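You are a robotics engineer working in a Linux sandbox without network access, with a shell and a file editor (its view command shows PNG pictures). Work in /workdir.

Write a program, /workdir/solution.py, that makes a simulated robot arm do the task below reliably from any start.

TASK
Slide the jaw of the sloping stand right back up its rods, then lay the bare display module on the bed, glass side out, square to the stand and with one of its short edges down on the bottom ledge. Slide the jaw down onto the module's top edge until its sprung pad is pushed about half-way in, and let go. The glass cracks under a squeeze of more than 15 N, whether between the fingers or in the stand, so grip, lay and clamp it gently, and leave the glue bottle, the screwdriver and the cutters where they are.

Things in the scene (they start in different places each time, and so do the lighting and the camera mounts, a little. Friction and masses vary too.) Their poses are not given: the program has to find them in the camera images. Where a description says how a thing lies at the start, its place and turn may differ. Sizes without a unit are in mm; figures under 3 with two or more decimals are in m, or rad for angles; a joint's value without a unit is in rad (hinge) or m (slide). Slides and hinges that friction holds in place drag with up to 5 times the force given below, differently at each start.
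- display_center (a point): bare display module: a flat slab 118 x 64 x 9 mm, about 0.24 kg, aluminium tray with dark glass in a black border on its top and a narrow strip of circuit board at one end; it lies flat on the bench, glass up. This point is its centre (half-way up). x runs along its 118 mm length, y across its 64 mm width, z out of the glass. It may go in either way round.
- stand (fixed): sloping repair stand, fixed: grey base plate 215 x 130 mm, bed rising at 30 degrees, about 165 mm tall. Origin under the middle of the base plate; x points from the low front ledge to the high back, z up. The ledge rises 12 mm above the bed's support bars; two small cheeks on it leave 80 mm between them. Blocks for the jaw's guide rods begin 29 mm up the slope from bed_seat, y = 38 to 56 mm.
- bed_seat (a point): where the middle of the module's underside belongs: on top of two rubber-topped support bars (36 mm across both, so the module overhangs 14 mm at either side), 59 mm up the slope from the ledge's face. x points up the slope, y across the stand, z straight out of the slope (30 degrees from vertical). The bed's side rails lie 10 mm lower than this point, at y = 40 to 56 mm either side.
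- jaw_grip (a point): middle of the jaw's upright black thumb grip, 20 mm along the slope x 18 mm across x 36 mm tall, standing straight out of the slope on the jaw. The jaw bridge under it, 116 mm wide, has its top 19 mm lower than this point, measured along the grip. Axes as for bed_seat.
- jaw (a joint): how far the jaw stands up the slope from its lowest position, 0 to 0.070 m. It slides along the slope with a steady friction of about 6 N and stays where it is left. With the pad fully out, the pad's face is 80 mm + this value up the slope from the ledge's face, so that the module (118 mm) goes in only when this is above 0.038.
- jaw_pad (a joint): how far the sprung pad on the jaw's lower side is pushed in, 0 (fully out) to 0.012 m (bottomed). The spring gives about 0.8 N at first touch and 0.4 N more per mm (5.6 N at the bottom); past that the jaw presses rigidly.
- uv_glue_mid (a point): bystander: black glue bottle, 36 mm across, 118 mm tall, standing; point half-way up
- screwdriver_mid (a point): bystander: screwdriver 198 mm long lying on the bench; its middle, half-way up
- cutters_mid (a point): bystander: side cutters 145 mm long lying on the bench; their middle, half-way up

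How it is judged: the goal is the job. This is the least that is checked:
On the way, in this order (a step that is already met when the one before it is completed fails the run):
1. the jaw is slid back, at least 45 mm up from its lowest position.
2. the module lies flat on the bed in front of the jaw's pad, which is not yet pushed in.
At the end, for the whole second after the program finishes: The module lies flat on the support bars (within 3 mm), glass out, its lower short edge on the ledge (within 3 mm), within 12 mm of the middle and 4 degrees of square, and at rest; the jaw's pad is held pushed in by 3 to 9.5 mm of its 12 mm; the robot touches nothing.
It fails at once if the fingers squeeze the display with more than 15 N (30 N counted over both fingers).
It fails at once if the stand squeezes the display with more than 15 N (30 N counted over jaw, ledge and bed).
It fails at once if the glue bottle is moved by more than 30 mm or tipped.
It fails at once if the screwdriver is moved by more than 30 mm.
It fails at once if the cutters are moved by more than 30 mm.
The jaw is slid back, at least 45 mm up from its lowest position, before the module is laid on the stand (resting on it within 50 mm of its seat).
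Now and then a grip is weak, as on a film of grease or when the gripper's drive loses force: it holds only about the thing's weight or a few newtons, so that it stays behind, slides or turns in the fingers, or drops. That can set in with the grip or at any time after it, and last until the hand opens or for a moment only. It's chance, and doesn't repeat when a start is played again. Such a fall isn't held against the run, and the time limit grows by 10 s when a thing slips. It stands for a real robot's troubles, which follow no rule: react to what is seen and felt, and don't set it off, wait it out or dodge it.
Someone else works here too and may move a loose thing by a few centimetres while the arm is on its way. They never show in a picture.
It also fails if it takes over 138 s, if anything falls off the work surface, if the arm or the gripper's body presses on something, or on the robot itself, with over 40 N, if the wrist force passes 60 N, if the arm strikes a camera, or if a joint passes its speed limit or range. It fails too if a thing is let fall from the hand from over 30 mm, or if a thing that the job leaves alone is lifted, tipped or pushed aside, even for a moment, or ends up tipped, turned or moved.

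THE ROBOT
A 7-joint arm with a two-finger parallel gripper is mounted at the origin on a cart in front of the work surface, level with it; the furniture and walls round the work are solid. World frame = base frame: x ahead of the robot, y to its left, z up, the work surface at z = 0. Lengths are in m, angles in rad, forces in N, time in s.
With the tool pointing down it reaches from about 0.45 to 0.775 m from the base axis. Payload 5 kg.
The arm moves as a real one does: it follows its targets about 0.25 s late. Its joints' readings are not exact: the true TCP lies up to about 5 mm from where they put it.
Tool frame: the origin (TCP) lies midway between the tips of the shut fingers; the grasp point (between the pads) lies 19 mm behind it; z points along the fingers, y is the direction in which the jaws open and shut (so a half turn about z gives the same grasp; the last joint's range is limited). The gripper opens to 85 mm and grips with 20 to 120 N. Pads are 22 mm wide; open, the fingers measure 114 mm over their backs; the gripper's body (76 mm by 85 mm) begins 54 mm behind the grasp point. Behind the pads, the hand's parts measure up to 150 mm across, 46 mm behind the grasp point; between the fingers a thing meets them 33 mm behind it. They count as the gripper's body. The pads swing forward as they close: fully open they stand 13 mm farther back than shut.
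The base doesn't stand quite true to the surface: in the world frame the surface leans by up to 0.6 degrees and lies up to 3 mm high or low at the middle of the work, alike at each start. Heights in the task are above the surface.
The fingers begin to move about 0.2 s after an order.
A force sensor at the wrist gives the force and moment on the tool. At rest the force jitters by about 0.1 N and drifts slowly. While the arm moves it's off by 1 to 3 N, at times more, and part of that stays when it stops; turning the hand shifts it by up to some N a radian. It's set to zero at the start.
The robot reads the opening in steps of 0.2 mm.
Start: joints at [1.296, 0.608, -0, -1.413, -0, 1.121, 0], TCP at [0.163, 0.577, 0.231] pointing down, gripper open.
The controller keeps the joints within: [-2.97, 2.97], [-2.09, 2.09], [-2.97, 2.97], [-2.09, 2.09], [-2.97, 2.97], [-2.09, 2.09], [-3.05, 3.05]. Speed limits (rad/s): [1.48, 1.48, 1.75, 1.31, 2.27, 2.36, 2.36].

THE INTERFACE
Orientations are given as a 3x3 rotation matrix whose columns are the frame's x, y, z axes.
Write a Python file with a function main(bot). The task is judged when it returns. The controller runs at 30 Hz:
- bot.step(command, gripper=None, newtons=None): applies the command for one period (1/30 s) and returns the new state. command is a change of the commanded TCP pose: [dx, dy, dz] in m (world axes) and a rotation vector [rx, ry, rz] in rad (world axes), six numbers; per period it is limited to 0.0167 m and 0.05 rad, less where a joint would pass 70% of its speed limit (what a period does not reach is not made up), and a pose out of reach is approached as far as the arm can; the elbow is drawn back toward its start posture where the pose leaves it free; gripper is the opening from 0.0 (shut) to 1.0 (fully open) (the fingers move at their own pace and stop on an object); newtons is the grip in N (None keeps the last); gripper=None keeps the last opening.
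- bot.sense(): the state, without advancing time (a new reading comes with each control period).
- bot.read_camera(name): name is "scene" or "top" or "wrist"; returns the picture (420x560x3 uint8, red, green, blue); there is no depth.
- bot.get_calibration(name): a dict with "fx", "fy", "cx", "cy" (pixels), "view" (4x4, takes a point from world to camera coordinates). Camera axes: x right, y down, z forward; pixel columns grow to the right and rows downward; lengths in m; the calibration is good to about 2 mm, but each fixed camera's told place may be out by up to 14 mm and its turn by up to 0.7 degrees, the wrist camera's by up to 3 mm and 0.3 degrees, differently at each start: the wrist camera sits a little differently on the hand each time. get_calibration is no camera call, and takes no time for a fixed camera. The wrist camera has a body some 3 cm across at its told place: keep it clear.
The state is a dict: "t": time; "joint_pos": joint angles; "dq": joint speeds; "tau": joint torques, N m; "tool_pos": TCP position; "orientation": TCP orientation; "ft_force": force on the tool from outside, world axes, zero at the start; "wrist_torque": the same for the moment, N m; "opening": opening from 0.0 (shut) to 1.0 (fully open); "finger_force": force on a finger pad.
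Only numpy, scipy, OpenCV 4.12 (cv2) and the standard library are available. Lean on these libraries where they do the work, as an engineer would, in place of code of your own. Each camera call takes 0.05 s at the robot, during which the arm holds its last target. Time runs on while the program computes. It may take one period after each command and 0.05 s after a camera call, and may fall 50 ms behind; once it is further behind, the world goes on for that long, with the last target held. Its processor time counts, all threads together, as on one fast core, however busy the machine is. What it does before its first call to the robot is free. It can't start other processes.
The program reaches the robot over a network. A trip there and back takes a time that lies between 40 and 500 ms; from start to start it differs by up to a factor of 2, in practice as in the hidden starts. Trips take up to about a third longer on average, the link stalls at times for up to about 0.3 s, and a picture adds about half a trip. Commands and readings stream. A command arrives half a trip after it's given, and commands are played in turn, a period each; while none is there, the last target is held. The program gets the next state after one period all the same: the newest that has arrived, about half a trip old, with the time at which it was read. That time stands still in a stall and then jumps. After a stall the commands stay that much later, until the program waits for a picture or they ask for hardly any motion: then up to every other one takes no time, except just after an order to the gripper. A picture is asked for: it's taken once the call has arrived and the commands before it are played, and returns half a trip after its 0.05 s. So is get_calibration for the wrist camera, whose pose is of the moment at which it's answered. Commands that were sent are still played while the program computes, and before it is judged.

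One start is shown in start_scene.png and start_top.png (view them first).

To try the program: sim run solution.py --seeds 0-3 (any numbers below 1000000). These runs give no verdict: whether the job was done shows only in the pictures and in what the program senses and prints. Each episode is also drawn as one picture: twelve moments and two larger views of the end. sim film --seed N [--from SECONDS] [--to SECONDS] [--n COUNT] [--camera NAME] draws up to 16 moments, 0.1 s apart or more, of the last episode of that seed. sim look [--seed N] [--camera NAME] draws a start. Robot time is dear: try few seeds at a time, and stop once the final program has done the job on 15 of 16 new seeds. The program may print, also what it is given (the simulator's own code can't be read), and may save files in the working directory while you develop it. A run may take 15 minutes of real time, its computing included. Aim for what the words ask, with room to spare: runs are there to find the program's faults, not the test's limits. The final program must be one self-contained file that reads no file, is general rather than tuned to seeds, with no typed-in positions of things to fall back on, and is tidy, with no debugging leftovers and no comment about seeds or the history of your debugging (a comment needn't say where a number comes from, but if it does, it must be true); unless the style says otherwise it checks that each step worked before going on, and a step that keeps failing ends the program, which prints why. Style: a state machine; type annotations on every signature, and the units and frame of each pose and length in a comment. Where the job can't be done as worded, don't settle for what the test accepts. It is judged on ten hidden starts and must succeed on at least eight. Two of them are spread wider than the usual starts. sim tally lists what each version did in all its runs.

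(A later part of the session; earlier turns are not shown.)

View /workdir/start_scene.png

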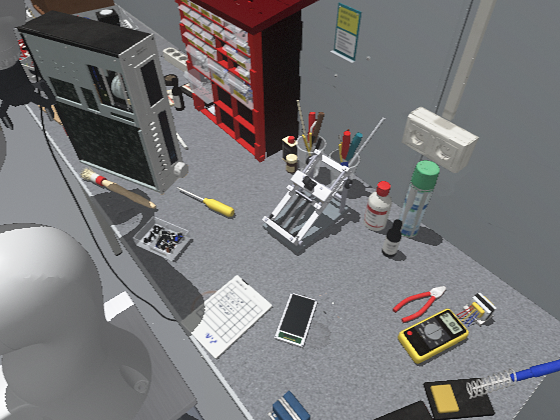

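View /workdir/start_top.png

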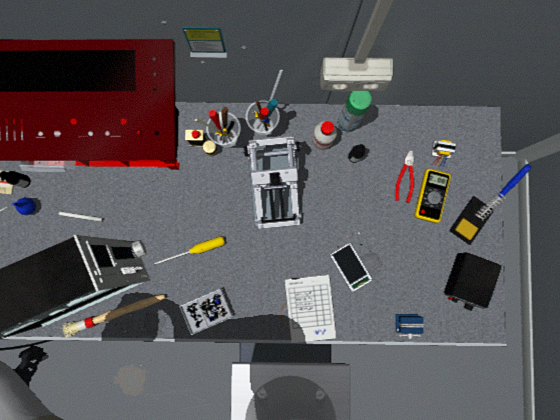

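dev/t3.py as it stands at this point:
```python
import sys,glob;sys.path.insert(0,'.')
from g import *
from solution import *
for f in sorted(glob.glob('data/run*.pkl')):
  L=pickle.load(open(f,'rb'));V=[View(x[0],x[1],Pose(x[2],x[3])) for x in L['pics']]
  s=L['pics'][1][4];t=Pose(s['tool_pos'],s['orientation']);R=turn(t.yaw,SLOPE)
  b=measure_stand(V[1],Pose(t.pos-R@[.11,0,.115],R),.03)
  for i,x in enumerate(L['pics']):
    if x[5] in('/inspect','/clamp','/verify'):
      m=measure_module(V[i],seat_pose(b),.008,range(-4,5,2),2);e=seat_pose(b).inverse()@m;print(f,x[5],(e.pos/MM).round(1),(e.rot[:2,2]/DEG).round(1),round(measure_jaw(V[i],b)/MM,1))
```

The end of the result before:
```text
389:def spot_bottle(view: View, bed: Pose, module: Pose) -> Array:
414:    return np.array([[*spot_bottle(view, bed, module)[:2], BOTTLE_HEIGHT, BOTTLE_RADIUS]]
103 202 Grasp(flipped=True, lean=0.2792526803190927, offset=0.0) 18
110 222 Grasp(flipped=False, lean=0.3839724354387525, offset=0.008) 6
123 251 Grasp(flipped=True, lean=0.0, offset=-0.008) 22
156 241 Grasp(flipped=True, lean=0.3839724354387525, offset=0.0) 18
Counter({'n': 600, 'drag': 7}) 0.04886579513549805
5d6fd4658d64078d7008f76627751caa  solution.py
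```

```bash
cd /workdir; cat solution.py dev/wrap.py > dev/logged.py; rm -f data/*_diff.png
for s in 3000-3003 3004-3007 3008-3011; do sim run dev/logged.py --seeds $s > /tmp/o$s & done; wait; cat /tmp/o3000-3003 /tmp/o3004-3007 /tmp/o3008-3011| grep -v -e ' s [A-Z_]*$' -e drawn -e '\* jaw' -e pinch -e '\* bed' -e printed -e 'held True' -e shares -e pkl
python3 -c "
import cv2,glob,numpy as np
im=[cv2.resize(cv2.imread(f),None,fx=.6,fy=.6,interpolation=cv2.INTER_AREA) for f in sorted(glob.glob('data/*_diff.png'))];im+=[im[0]*0]*3
cv2.imwrite('pics/t.png',np.vstack([np.hstack(im[i:i+3]) for i in range(0,12,3)]))"
```

View /workdir/pics/t.png

```text
seed 3000: ran (77.93 s, 1.39 s of it while the program computed)
  peaks (forces smoothed over 0.04 s; joint_speed as a share of its limit): {'wrist_N': 19.23, 'joint_speed': 0.47}; upsets: ['display was moved 17 mm at 27.1 s']
           * plan [0.48, -0.214, 0.0] -120 True 22 0.0 24
           * plan [0.49, -0.201, 0.0] -122 True 22 0.0 24
           * onbed ([-0.3, -0.4, 0.8], [0.4, 0.3, 0.1])
           * onbed ([-0.8, -0.4, 0.7], [-0.0, 0.7, 0.1])
    Done: the module is in its seat and the pad is 6.3 mm in.
    /open_jaw:5.18mm 14N | /grasp:3.5mm 15N | /lay:2.63mm 5N | /lay:1.65mm 9N | /clamp:6.15mm 12N
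    max squeeze 7.622599303722382 max q [1.3, 0.95, 0.44, 2.05, 0.39, 1.7, 1.07]
seed 3001: ran (90.34 s, 1.49 s of it while the program computed)
  peaks (forces smoothed over 0.04 s; joint_speed as a share of its limit): {'wrist_N': 15.86, 'joint_speed': 0.43}
           * plan [0.561, -0.248, 0.0] 160 True 14 0.0 37
           * plan [0.56, -0.248, 0.005] 160 True 16 0.0 38
           * onbed ([0.0, -0.6, 0.7], [0.2, 0.0, 0.1])
           * onbed ([-0.4, -0.6, 0.6], [0.1, 0.5, 0.1])
    Done: the module is in its seat and the pad is 6.0 mm in.
    /open_jaw:7.16mm 12N | /grasp:7.77mm 16N | /lay:1.4mm 3N | /lay:1.64mm 7N | /clamp:5.75mm 9N
    max squeeze 7.98130676150322 max q [1.3, 1.13, 0.48, 1.96, 0.17, 1.7, 0.23]
seed 3002: ran (87.97 s, 0.82 s of it while the program computed)
  peaks (forces smoothed over 0.04 s; joint_speed as a share of its limit): {'wrist_N': 18.01, 'joint_speed': 0.42}
           * plan [0.51, -0.081, 0.0] 110 True 18 0.0 27
           * plan [0.513, -0.085, 0.001] 112 True 18 0.0 27
           * onbed ([0.0, 0.0, 0.8], [-0.2, 0.1, 0.1])
           * onbed ([-0.4, 0.0, 0.6], [-0.2, 0.6, 0.1])
    Done: the module is in its seat and the pad is 6.3 mm in.
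    /open_jaw:5.64mm 14N | /grasp:5.56mm 18N | /lay:1.98mm 6N | /lay:1.52mm 8N | /clamp:6.94mm 12N
    max squeeze 7.46353805065155 max q [1.3, 0.94, 0.37, 2.03, 0.36, 1.7, 0.8]
seed 3003: ran (91.71 s, 1.08 s of it while the program computed)
  peaks (forces smoothed over 0.04 s; joint_speed as a share of its limit): {'wrist_N': 20.31, 'joint_speed': 0.45}
           * plan [0.572, -0.169, 0.0] 5 True 20 0.0 27
           * plan [0.579, -0.169, 0.004] 5 True 20 0.0 27
           * onbed ([0.3, -0.1, 0.7], [0.2, 0.0, 0.1])
           * onbed ([-0.1, -0.1, 0.6], [0.1, 0.4, 0.1])
    Done: the module is in its seat and the pad is 5.9 mm in.
    /open_jaw:8.19mm 12N | /grasp:6.38mm 21N | /lay:0.93mm 5N | /lay:1.61mm 11N | /clamp:4.28mm 11N
    max squeeze 9.785161949694157 max q [1.3, 0.88, 0.5, 2.04, 0.55, 1.7, 2.61]
4 run
seed 3004: ran (76.84 s, 1.49 s of it while the program computed)
  peaks (forces smoothed over 0.04 s; joint_speed as a share of its limit): {'wrist_N': 18.62, 'joint_speed': 0.43}
           * plan [0.541, -0.23, 0.0] -40 False 14 0.0 34
           * plan [0.541, -0.233, 0.002] -39 False 14 0.0 35
           * onbed ([0.5, -0.2, 0.5], [-0.0, -0.8, 0.1])
           * onbed ([0.3, -0.3, 0.5], [-0.2, -0.7, 0.1])
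    Done: the module is in its seat and the pad is 6.1 mm in.
    /open_jaw:5.96mm 14N | /grasp:5.31mm 19N | /lay:1.61mm 4N | /lay:1.12mm 2N | /clamp:6.3mm 12N
    max squeeze 8.03694874048233 max q [1.3, 1.06, 0.5, 2.03, 0.15, 1.71, 0.23]
seed 3005: ran (93.87 s, 1.44 s of it while the program computed)
  peaks (forces smoothed over 0.04 s; joint_speed as a share of its limit): {'wrist_N': 19.32, 'joint_speed': 0.47}; upsets: ['display was moved 35 mm at 30.5 s']
           * plan [0.5, -0.175, 0.0] 45 False 22 0.0 30
           * plan [0.541, -0.174, 0.004] 46 True 22 0.0 30
           * onbed ([0.3, -0.6, 1.2], [0.2, 0.5, 0.1])
           * onbed ([-0.1, -0.7, 1.1], [0.1, 0.8, 0.1])
    Done: the module is in its seat and the pad is 6.2 mm in.
    /open_jaw:5.99mm 12N | /grasp:7.06mm 20N | /lay:1.91mm 5N | /lay:1.4mm 6N | /clamp:6.64mm 11N
    max squeeze 9.174637645483017 max q [1.3, 0.93, 0.46, 2.04, 0.67, 1.71, 1.63]
seed 3006: ran (84.4 s, 1.62 s of it while the program computed)
  peaks (forces smoothed over 0.04 s; joint_speed as a share of its limit): {'wrist_N': 18.18, 'joint_speed': 0.46}; upsets: ['display was moved 27 mm at 28.4 s']
           * plan [0.585, -0.138, 0.0] -120 True 12 0.0 32
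           * plan [0.605, -0.124, 0.003] -117 False 16 0.0 39
           * onbed ([0.8, -0.6, 0.4], [-0.4, -0.2, 0.0])
           * onbed ([0.6, -0.6, 0.4], [-0.3, -0.3, -0.0])
    Done: the module is in its seat and the pad is 6.0 mm in.
    /open_jaw:6.02mm 15N | /grasp:5.03mm 16N | /lay:0.6mm 5N | /lay:2.03mm 8N | /clamp:6.41mm 12N
    max squeeze 7.416157051920891 max q [1.3, 0.99, 0.45, 2.01, 0.47, 1.7, 1.6]
seed 3007: ran (83.23 s, 1.55 s of it while the program computed)
  peaks (forces smoothed over 0.04 s; joint_speed as a share of its limit): {'wrist_N': 19.27, 'joint_speed': 0.43}; upsets: ['display was moved 22 mm at 30.1 s']
           * plan [0.51, -0.201, 0.0] -170 False 14 0.0 40
           * plan [0.496, -0.217, 0.002] -170 False 14 0.0 40
           * onbed ([0.7, -0.3, 0.6], [-0.0, -0.7, -0.1])
           * onbed ([0.5, -0.3, 0.5], [0.0, -0.7, -0.1])
    Done: the module is in its seat and the pad is 6.2 mm in.
    /open_jaw:4.88mm 15N | /grasp:5.36mm 20N | /lay:1.35mm 5N | /lay:0.89mm 3N | /clamp:7.45mm 12N
    max squeeze 7.7985455095767975 max q [1.3, 0.83, 0.49, 2.02, 0.58, 1.71, 2.37]
4 run
seed 3008: ran (86.18 s, 1.31 s of it while the program computed)
  peaks (forces smoothed over 0.04 s; joint_speed as a share of its limit): {'wrist_N': 18.44, 'joint_speed': 0.43}; upsets: ['display was moved 26 mm at 13.5 s']
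           * plan [0.501, -0.107, 0.0] -155 True 14 0.0 26
           * plan [0.502, -0.084, 0.002] -155 False 20 0.0 19
           * onbed ([0.6, -0.8, 0.5], [-0.2, -0.5, 0.1])
           * onbed ([0.5, -0.8, 0.5], [-0.1, -0.5, 0.1])
    Done: the module is in its seat and the pad is 6.2 mm in.
    /open_jaw:6.2mm 14N | /grasp:5.92mm 19N | /lay:1.33mm 5N | /lay:1.5mm 2N | /clamp:6.37mm 12N
    max squeeze 7.5465282797813416 max q [1.3, 0.82, 0.47, 2.03, 0.83, 1.7, 2.25]
seed 3009: ran (76.68 s, 1.38 s of it while the program computed)
  peaks (forces smoothed over 0.04 s; joint_speed as a share of its limit): {'wrist_N': 17.54, 'joint_speed': 0.57}; upsets: ['display was moved 21 mm at 27.2 s']
           * plan [0.412, -0.203, 0.0] -115 True 22 0.0 27
           * plan [0.403, -0.223, 0.0] -113 True 22 0.0 27
           * onbed ([-0.2, -0.4, 0.5], [0.0, -0.1, 0.0])
           * onbed ([-0.9, -0.4, 0.4], [0.0, 0.4, 0.0])
    Done: the module is in its seat and the pad is 5.9 mm in.
    /open_jaw:8.1mm 13N | /grasp:5.27mm 16N | /lay:1.95mm 5N | /lay:1.2mm 9N | /clamp:3.66mm 10N
    max squeeze 7.517794445157051 max q [1.3, 0.85, 0.46, 2.05, 0.55, 1.7, 1.19]
seed 3010: ran (88.36 s, 1.45 s of it while the program computed)
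  peaks (forces smoothed over 0.04 s; joint_speed as a share of its limit): {'wrist_N': 20.7, 'joint_speed': 0.41}; upsets: ['display was moved 18 mm at 30.3 s']
           * plan [0.479, -0.231, 0.0] -30 False 16 0.0 36
           * plan [0.496, -0.239, 0.002] -31 False 14 0.0 28
           * onbed ([0.4, -0.5, 0.4], [0.0, -0.4, 0.1])
           * onbed ([0.3, -0.5, 0.4], [0.0, -0.5, 0.1])
    Done: the module is in its seat and the pad is 6.1 mm in.
    /open_jaw:5.44mm 14N | /grasp:5.75mm 21N | /lay:1.22mm 7N | /lay:1.23mm 3N | /clamp:6.81mm 11N
    max squeeze 8.141977787017822 max q [1.3, 1.0, 0.41, 2.02, 0.26, 1.71, 0.75]
seed 3011: ran (80.38 s, 1.08 s of it while the program computed)
  peaks (forces smoothed over 0.04 s; joint_speed as a share of its limit): {'wrist_N': 20.27, 'joint_speed': 0.41}; upsets: ['display was moved 27 mm at 27.4 s']
           * plan [0.37, -0.245, 0.0] -90 False 14 0.0 51
           * plan [0.385, -0.227, -0.0] -92 False 16 0.0 60
           * onbed ([0.8, -0.2, 0.8], [0.0, -0.6, 0.0])
           * onbed ([0.6, -0.1, 0.8], [0.0, -0.7, 0.0])
    Done: the module is in its seat and the pad is 6.3 mm in.
    /open_jaw:3.7mm 15N | /grasp:4.33mm 20N | /lay:1.25mm 6N | /lay:0.9mm 2N | /clamp:8.74mm 12N
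    max squeeze 7.591026797890663 max q [1.3, 0.84, 0.41, 2.01, 0.4, 1.7, 0.82]
4 run
```

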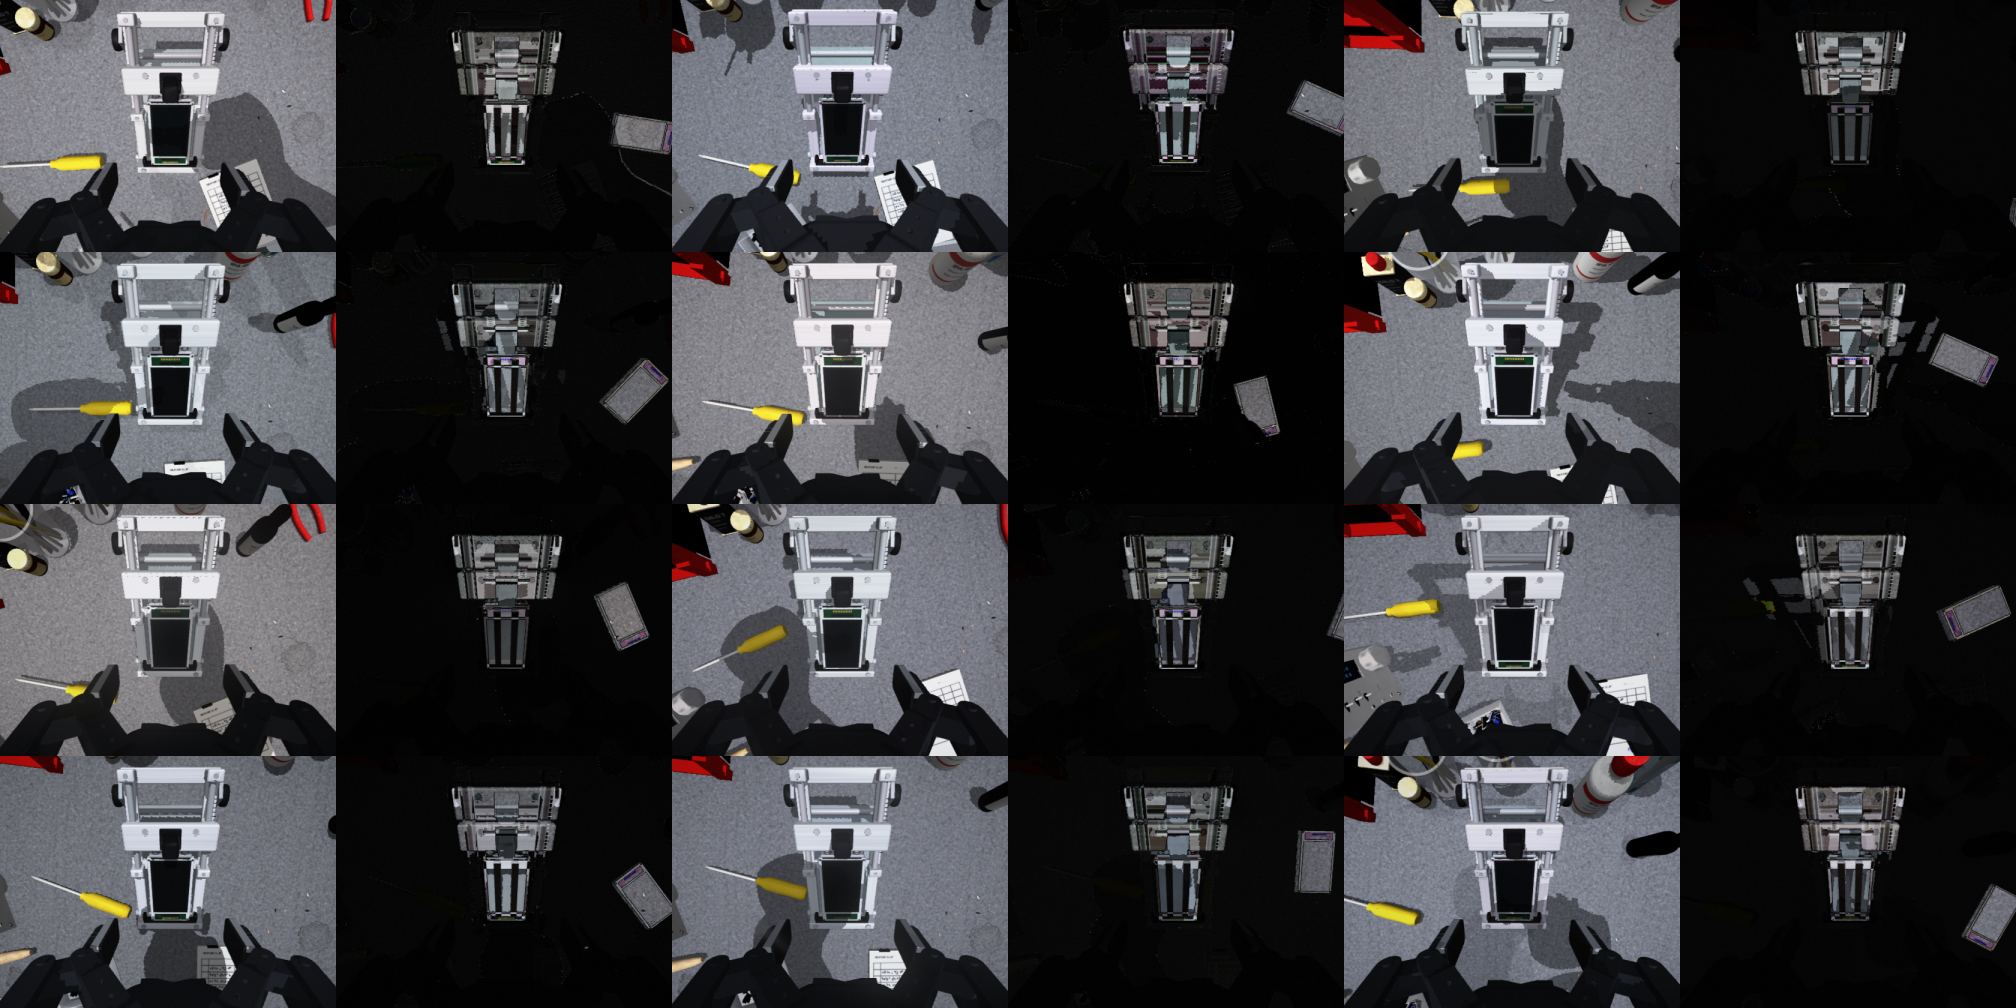

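```bash
cd /workdir; python3 - <<'E'
import pickle,glob
for f in sorted(glob.glob('data/run*.pkl'))[-12:]:
    L=pickle.load(open(f,'rb'))['log'];x=max((x for x in L if .06<x['g']<.066),key=lambda x:x['finger_force'])
    print(round(x['finger_force'],1),x['tag'],round(x['opening']*85,1),round(max(y['finger_force'] for y in L if .7<y['opening']<.77),1))
E
sim run solution.py --seeds 3012-3015 | grep -v ' s [A-Z_]*$'; md5sum solution.py; sim tally | tail -30; python3 -c "
import cv2,glob,numpy as np
cv2.imwrite('pics/t.png',np.vstack([np.hstack([im[:225,:300].repeat(2,0).repeat(2,1),im[450:675,900:].repeat(2,0).repeat(2,1),im[675:,:600]]) for im in (cv2.imread(glob.glob(f'pics/film_*_{s}.png')[0]) for s in range(3012,3016))]))"
```

View /workdir/pics/t.png

```text
7.5 /lay/feel 63.5 8.0
7.6 /lay/feel 63.5 8.2
7.6 /lay/feel 63.5 7.6
8.0 /lay/feel 63.5 8.0
7.5 /lay/feel 63.5 7.6
7.4 /lay/feel 63.5 8.0
7.8 /lay/feel 63.5 7.8
8.1 /lay/feel 63.5 8.1
7.5 /lay/feel 63.5 7.9
9.2 /grasp/pinch 74.1 7.7
9.8 /grasp/pinch 74.1 8.5
8.0 /lay/feel 63.5 8.5
seed 3012: ran (80.84 s, 0.96 s of it while the program computed)
  peaks (forces smoothed over 0.04 s; joint_speed as a share of its limit): {'wrist_N': 16.26, 'joint_speed': 0.45}
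  printed:
    Done: the module is in its seat and the pad is 6.1 mm in.
seed 3013: ran (75.94 s, 0.69 s of it while the program computed)
  peaks (forces smoothed over 0.04 s; joint_speed as a share of its limit): {'wrist_N': 18.7, 'joint_speed': 0.45}
  printed:
    Done: the module is in its seat and the pad is 6.0 mm in.
seed 3014: ran (80.6 s, 1.36 s of it while the program computed)
  peaks (forces smoothed over 0.04 s; joint_speed as a share of its limit): {'wrist_N': 21.68, 'joint_speed': 0.46}; upsets: ['display was moved 22 mm at 13.4 s']
  printed:
    Done: the module is in its seat and the pad is 6.1 mm in.
seed 3015: ran (91.93 s, 1.55 s of it while the program computed)
  peaks (forces smoothed over 0.04 s; joint_speed as a share of its limit): {'wrist_N': 18.96, 'joint_speed': 0.59}; upsets: ['display was moved 17 mm at 30.8 s']
  printed:
    Done: the module is in its seat and the pad is 5.8 mm in.
seed 3012 drawn, picture: /workdir/pics/film_52_3012.png
seed 3013 drawn, picture: /workdir/pics/film_52_3013.png
seed 3014 drawn, picture: /workdir/pics/film_52_3014.png
seed 3015 drawn, picture: /workdir/pics/film_52_3015.png
4 run
5d6fd4658d64078d7008f76627751caa  solution.py
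versions 1-6: 10 runs
version 7, dev/logged.py: 4 runs, on seeds 110,117,123,156; peak wrist force 25 N, highest fall 0 mm, largest shift of a thing to be left alone 5 mm
version 8, dev/logged.py: 6 runs, on seeds 6-11; peak wrist force 22 N, highest fall 0 mm, largest shift of a thing to be left alone 0 mm
version 9, dev/logged.py: 2 runs, on seeds 110,127; peak wrist force 21 N, highest fall 0 mm, largest shift of a thing to be left alone 0 mm
version 10, dev/fc.py: 1 runs, on seeds 11; peak wrist force 20 N, highest fall 38 mm, largest shift of a thing to be left alone 0 mm
version 11, dev/fa.py: 1 runs, on seeds 9; peak wrist force 20 N, highest fall 0 mm, largest shift of a thing to be left alone 0 mm
version 12, dev/fb.py: 1 runs, on seeds 10; peak wrist force 18 N, highest fall 105 mm, largest shift of a thing to be left alone 0 mm
version 13, dev/fa.py: 1 runs, on seeds 12; peak wrist force 19 N, highest fall 0 mm, largest shift of a thing to be left alone 0 mm
version 14, dev/fb.py: 1 runs, on seeds 13; peak wrist force 21 N, highest fall 0 mm, largest shift of a thing to be left alone 0 mm
version 15, dev/logged.py: 8 runs, on seeds 2000-2007; peak wrist force 21 N, highest fall 0 mm, largest shift of a thing to be left alone 0 mm
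version 16, dev/logged.py: 1 runs, on seeds 2004; peak wrist force 19 N, highest fall 0 mm, largest shift of a thing to be left alone 0 mm
version 17, dev/logged.py: 12 runs, on seeds 3000-3011; peak wrist force 21 N, highest fall 0 mm, largest shift of a thing to be left alone 0 mm
version 18, solution.py as it stands: 4 runs, on seeds 3012-3015; peak wrist force 22 N, highest fall 0 mm, largest shift of a thing to be left alone 0 mm
```

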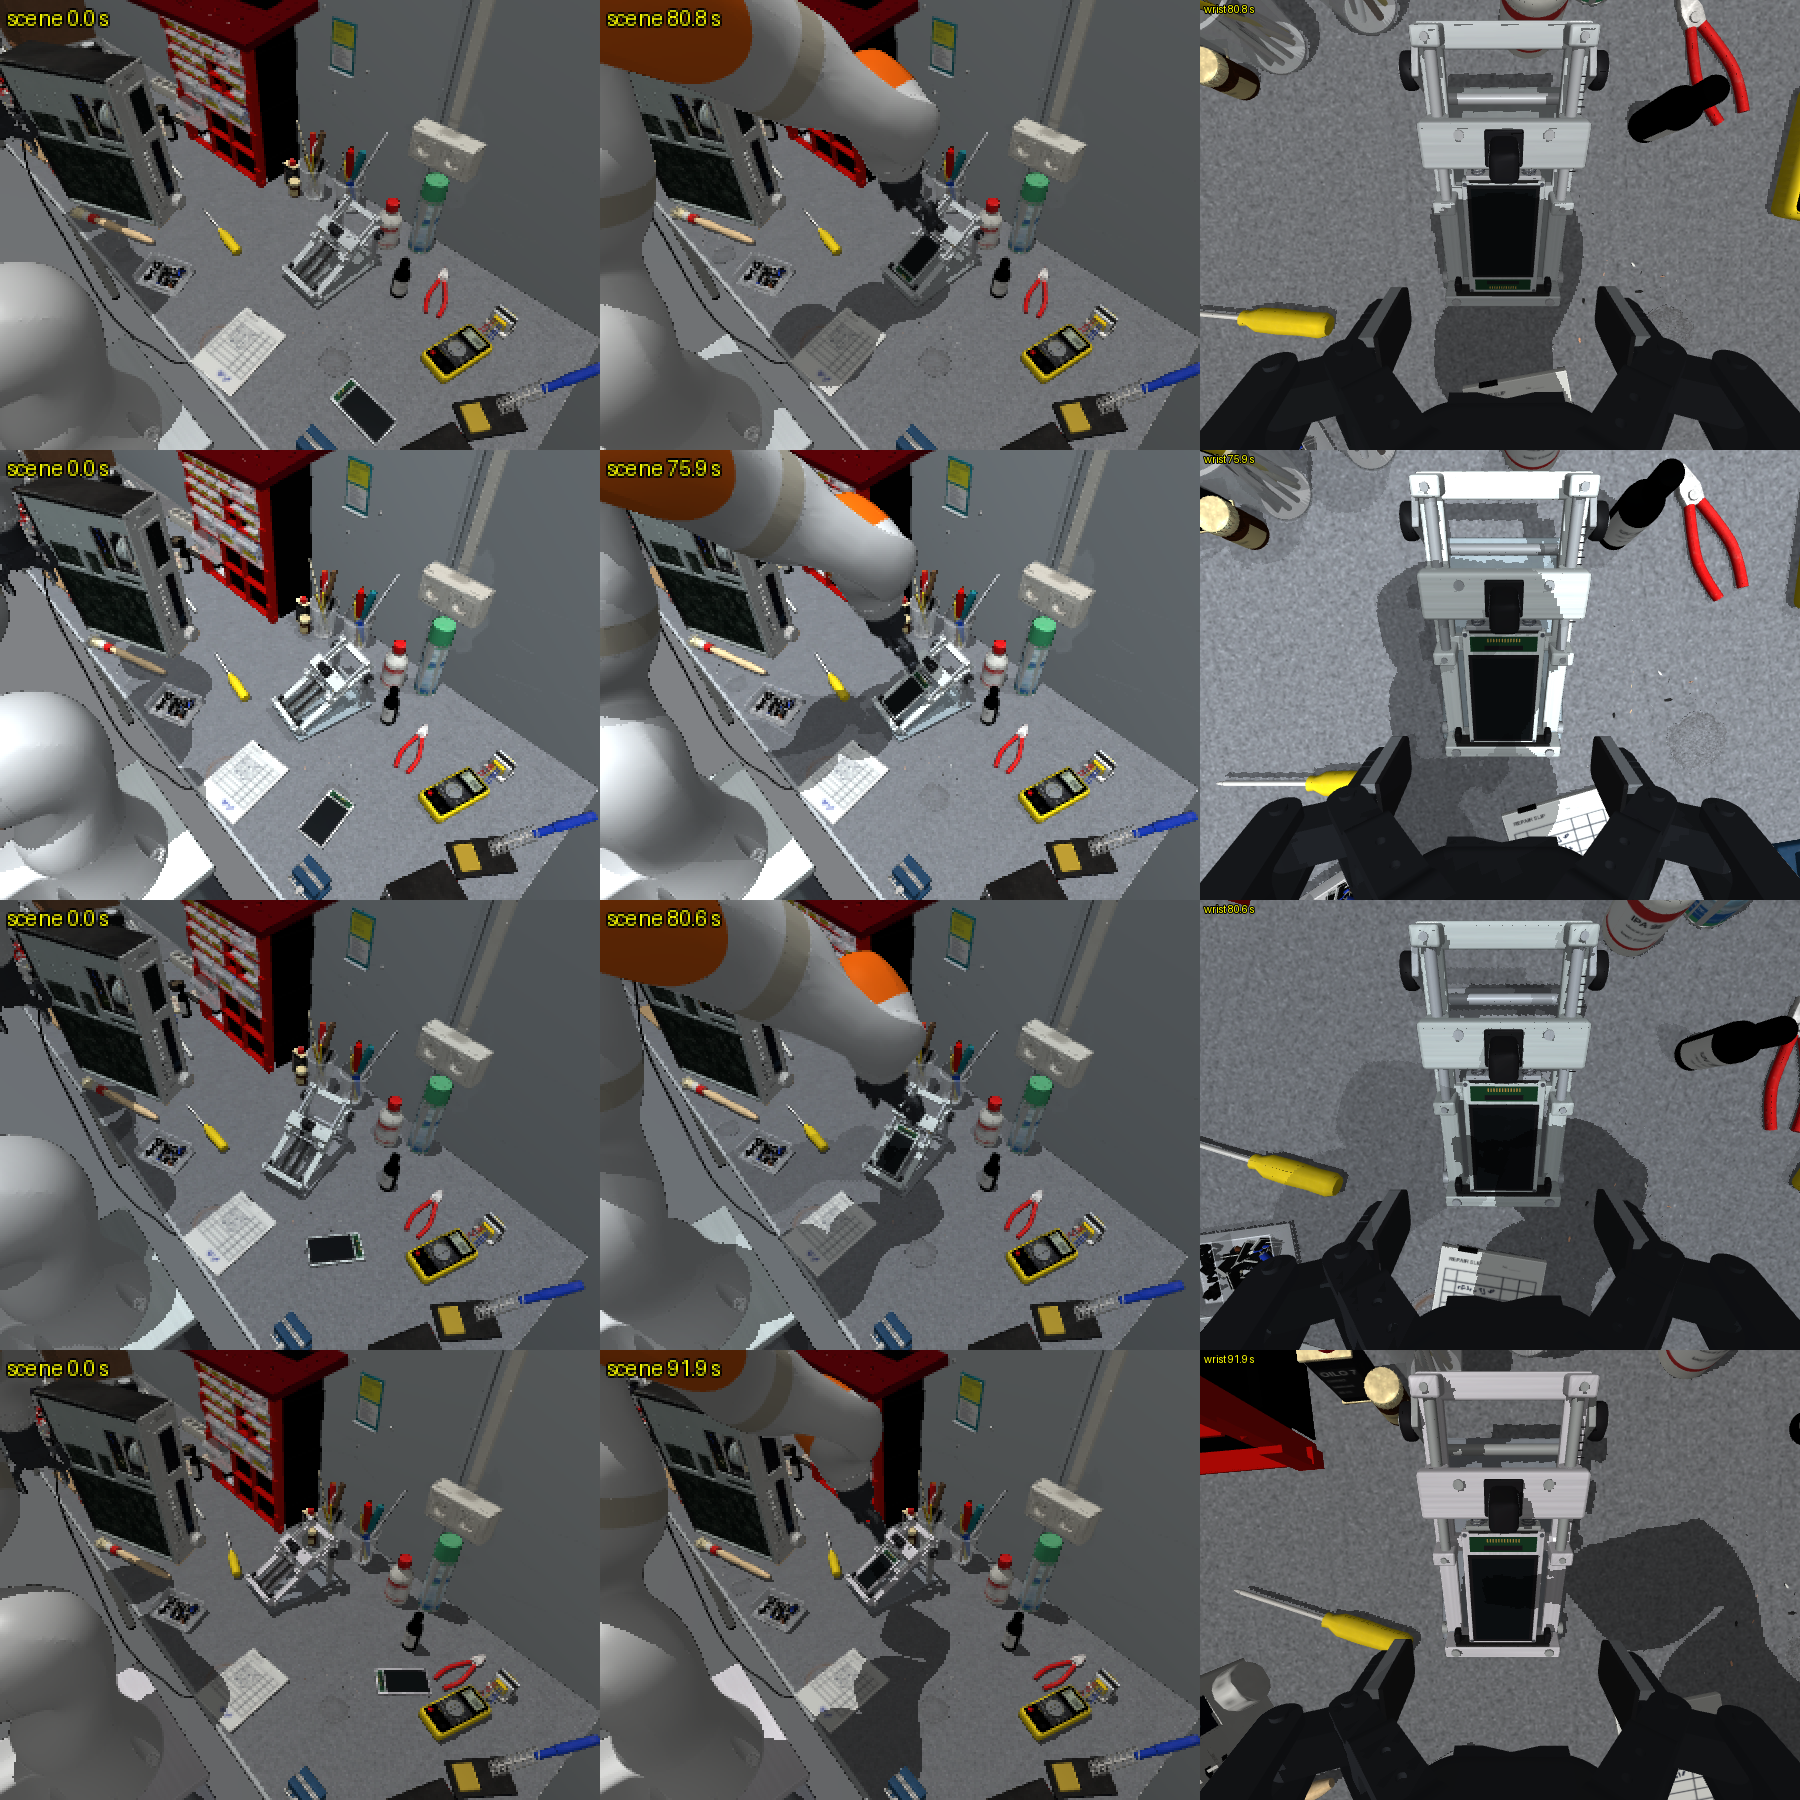

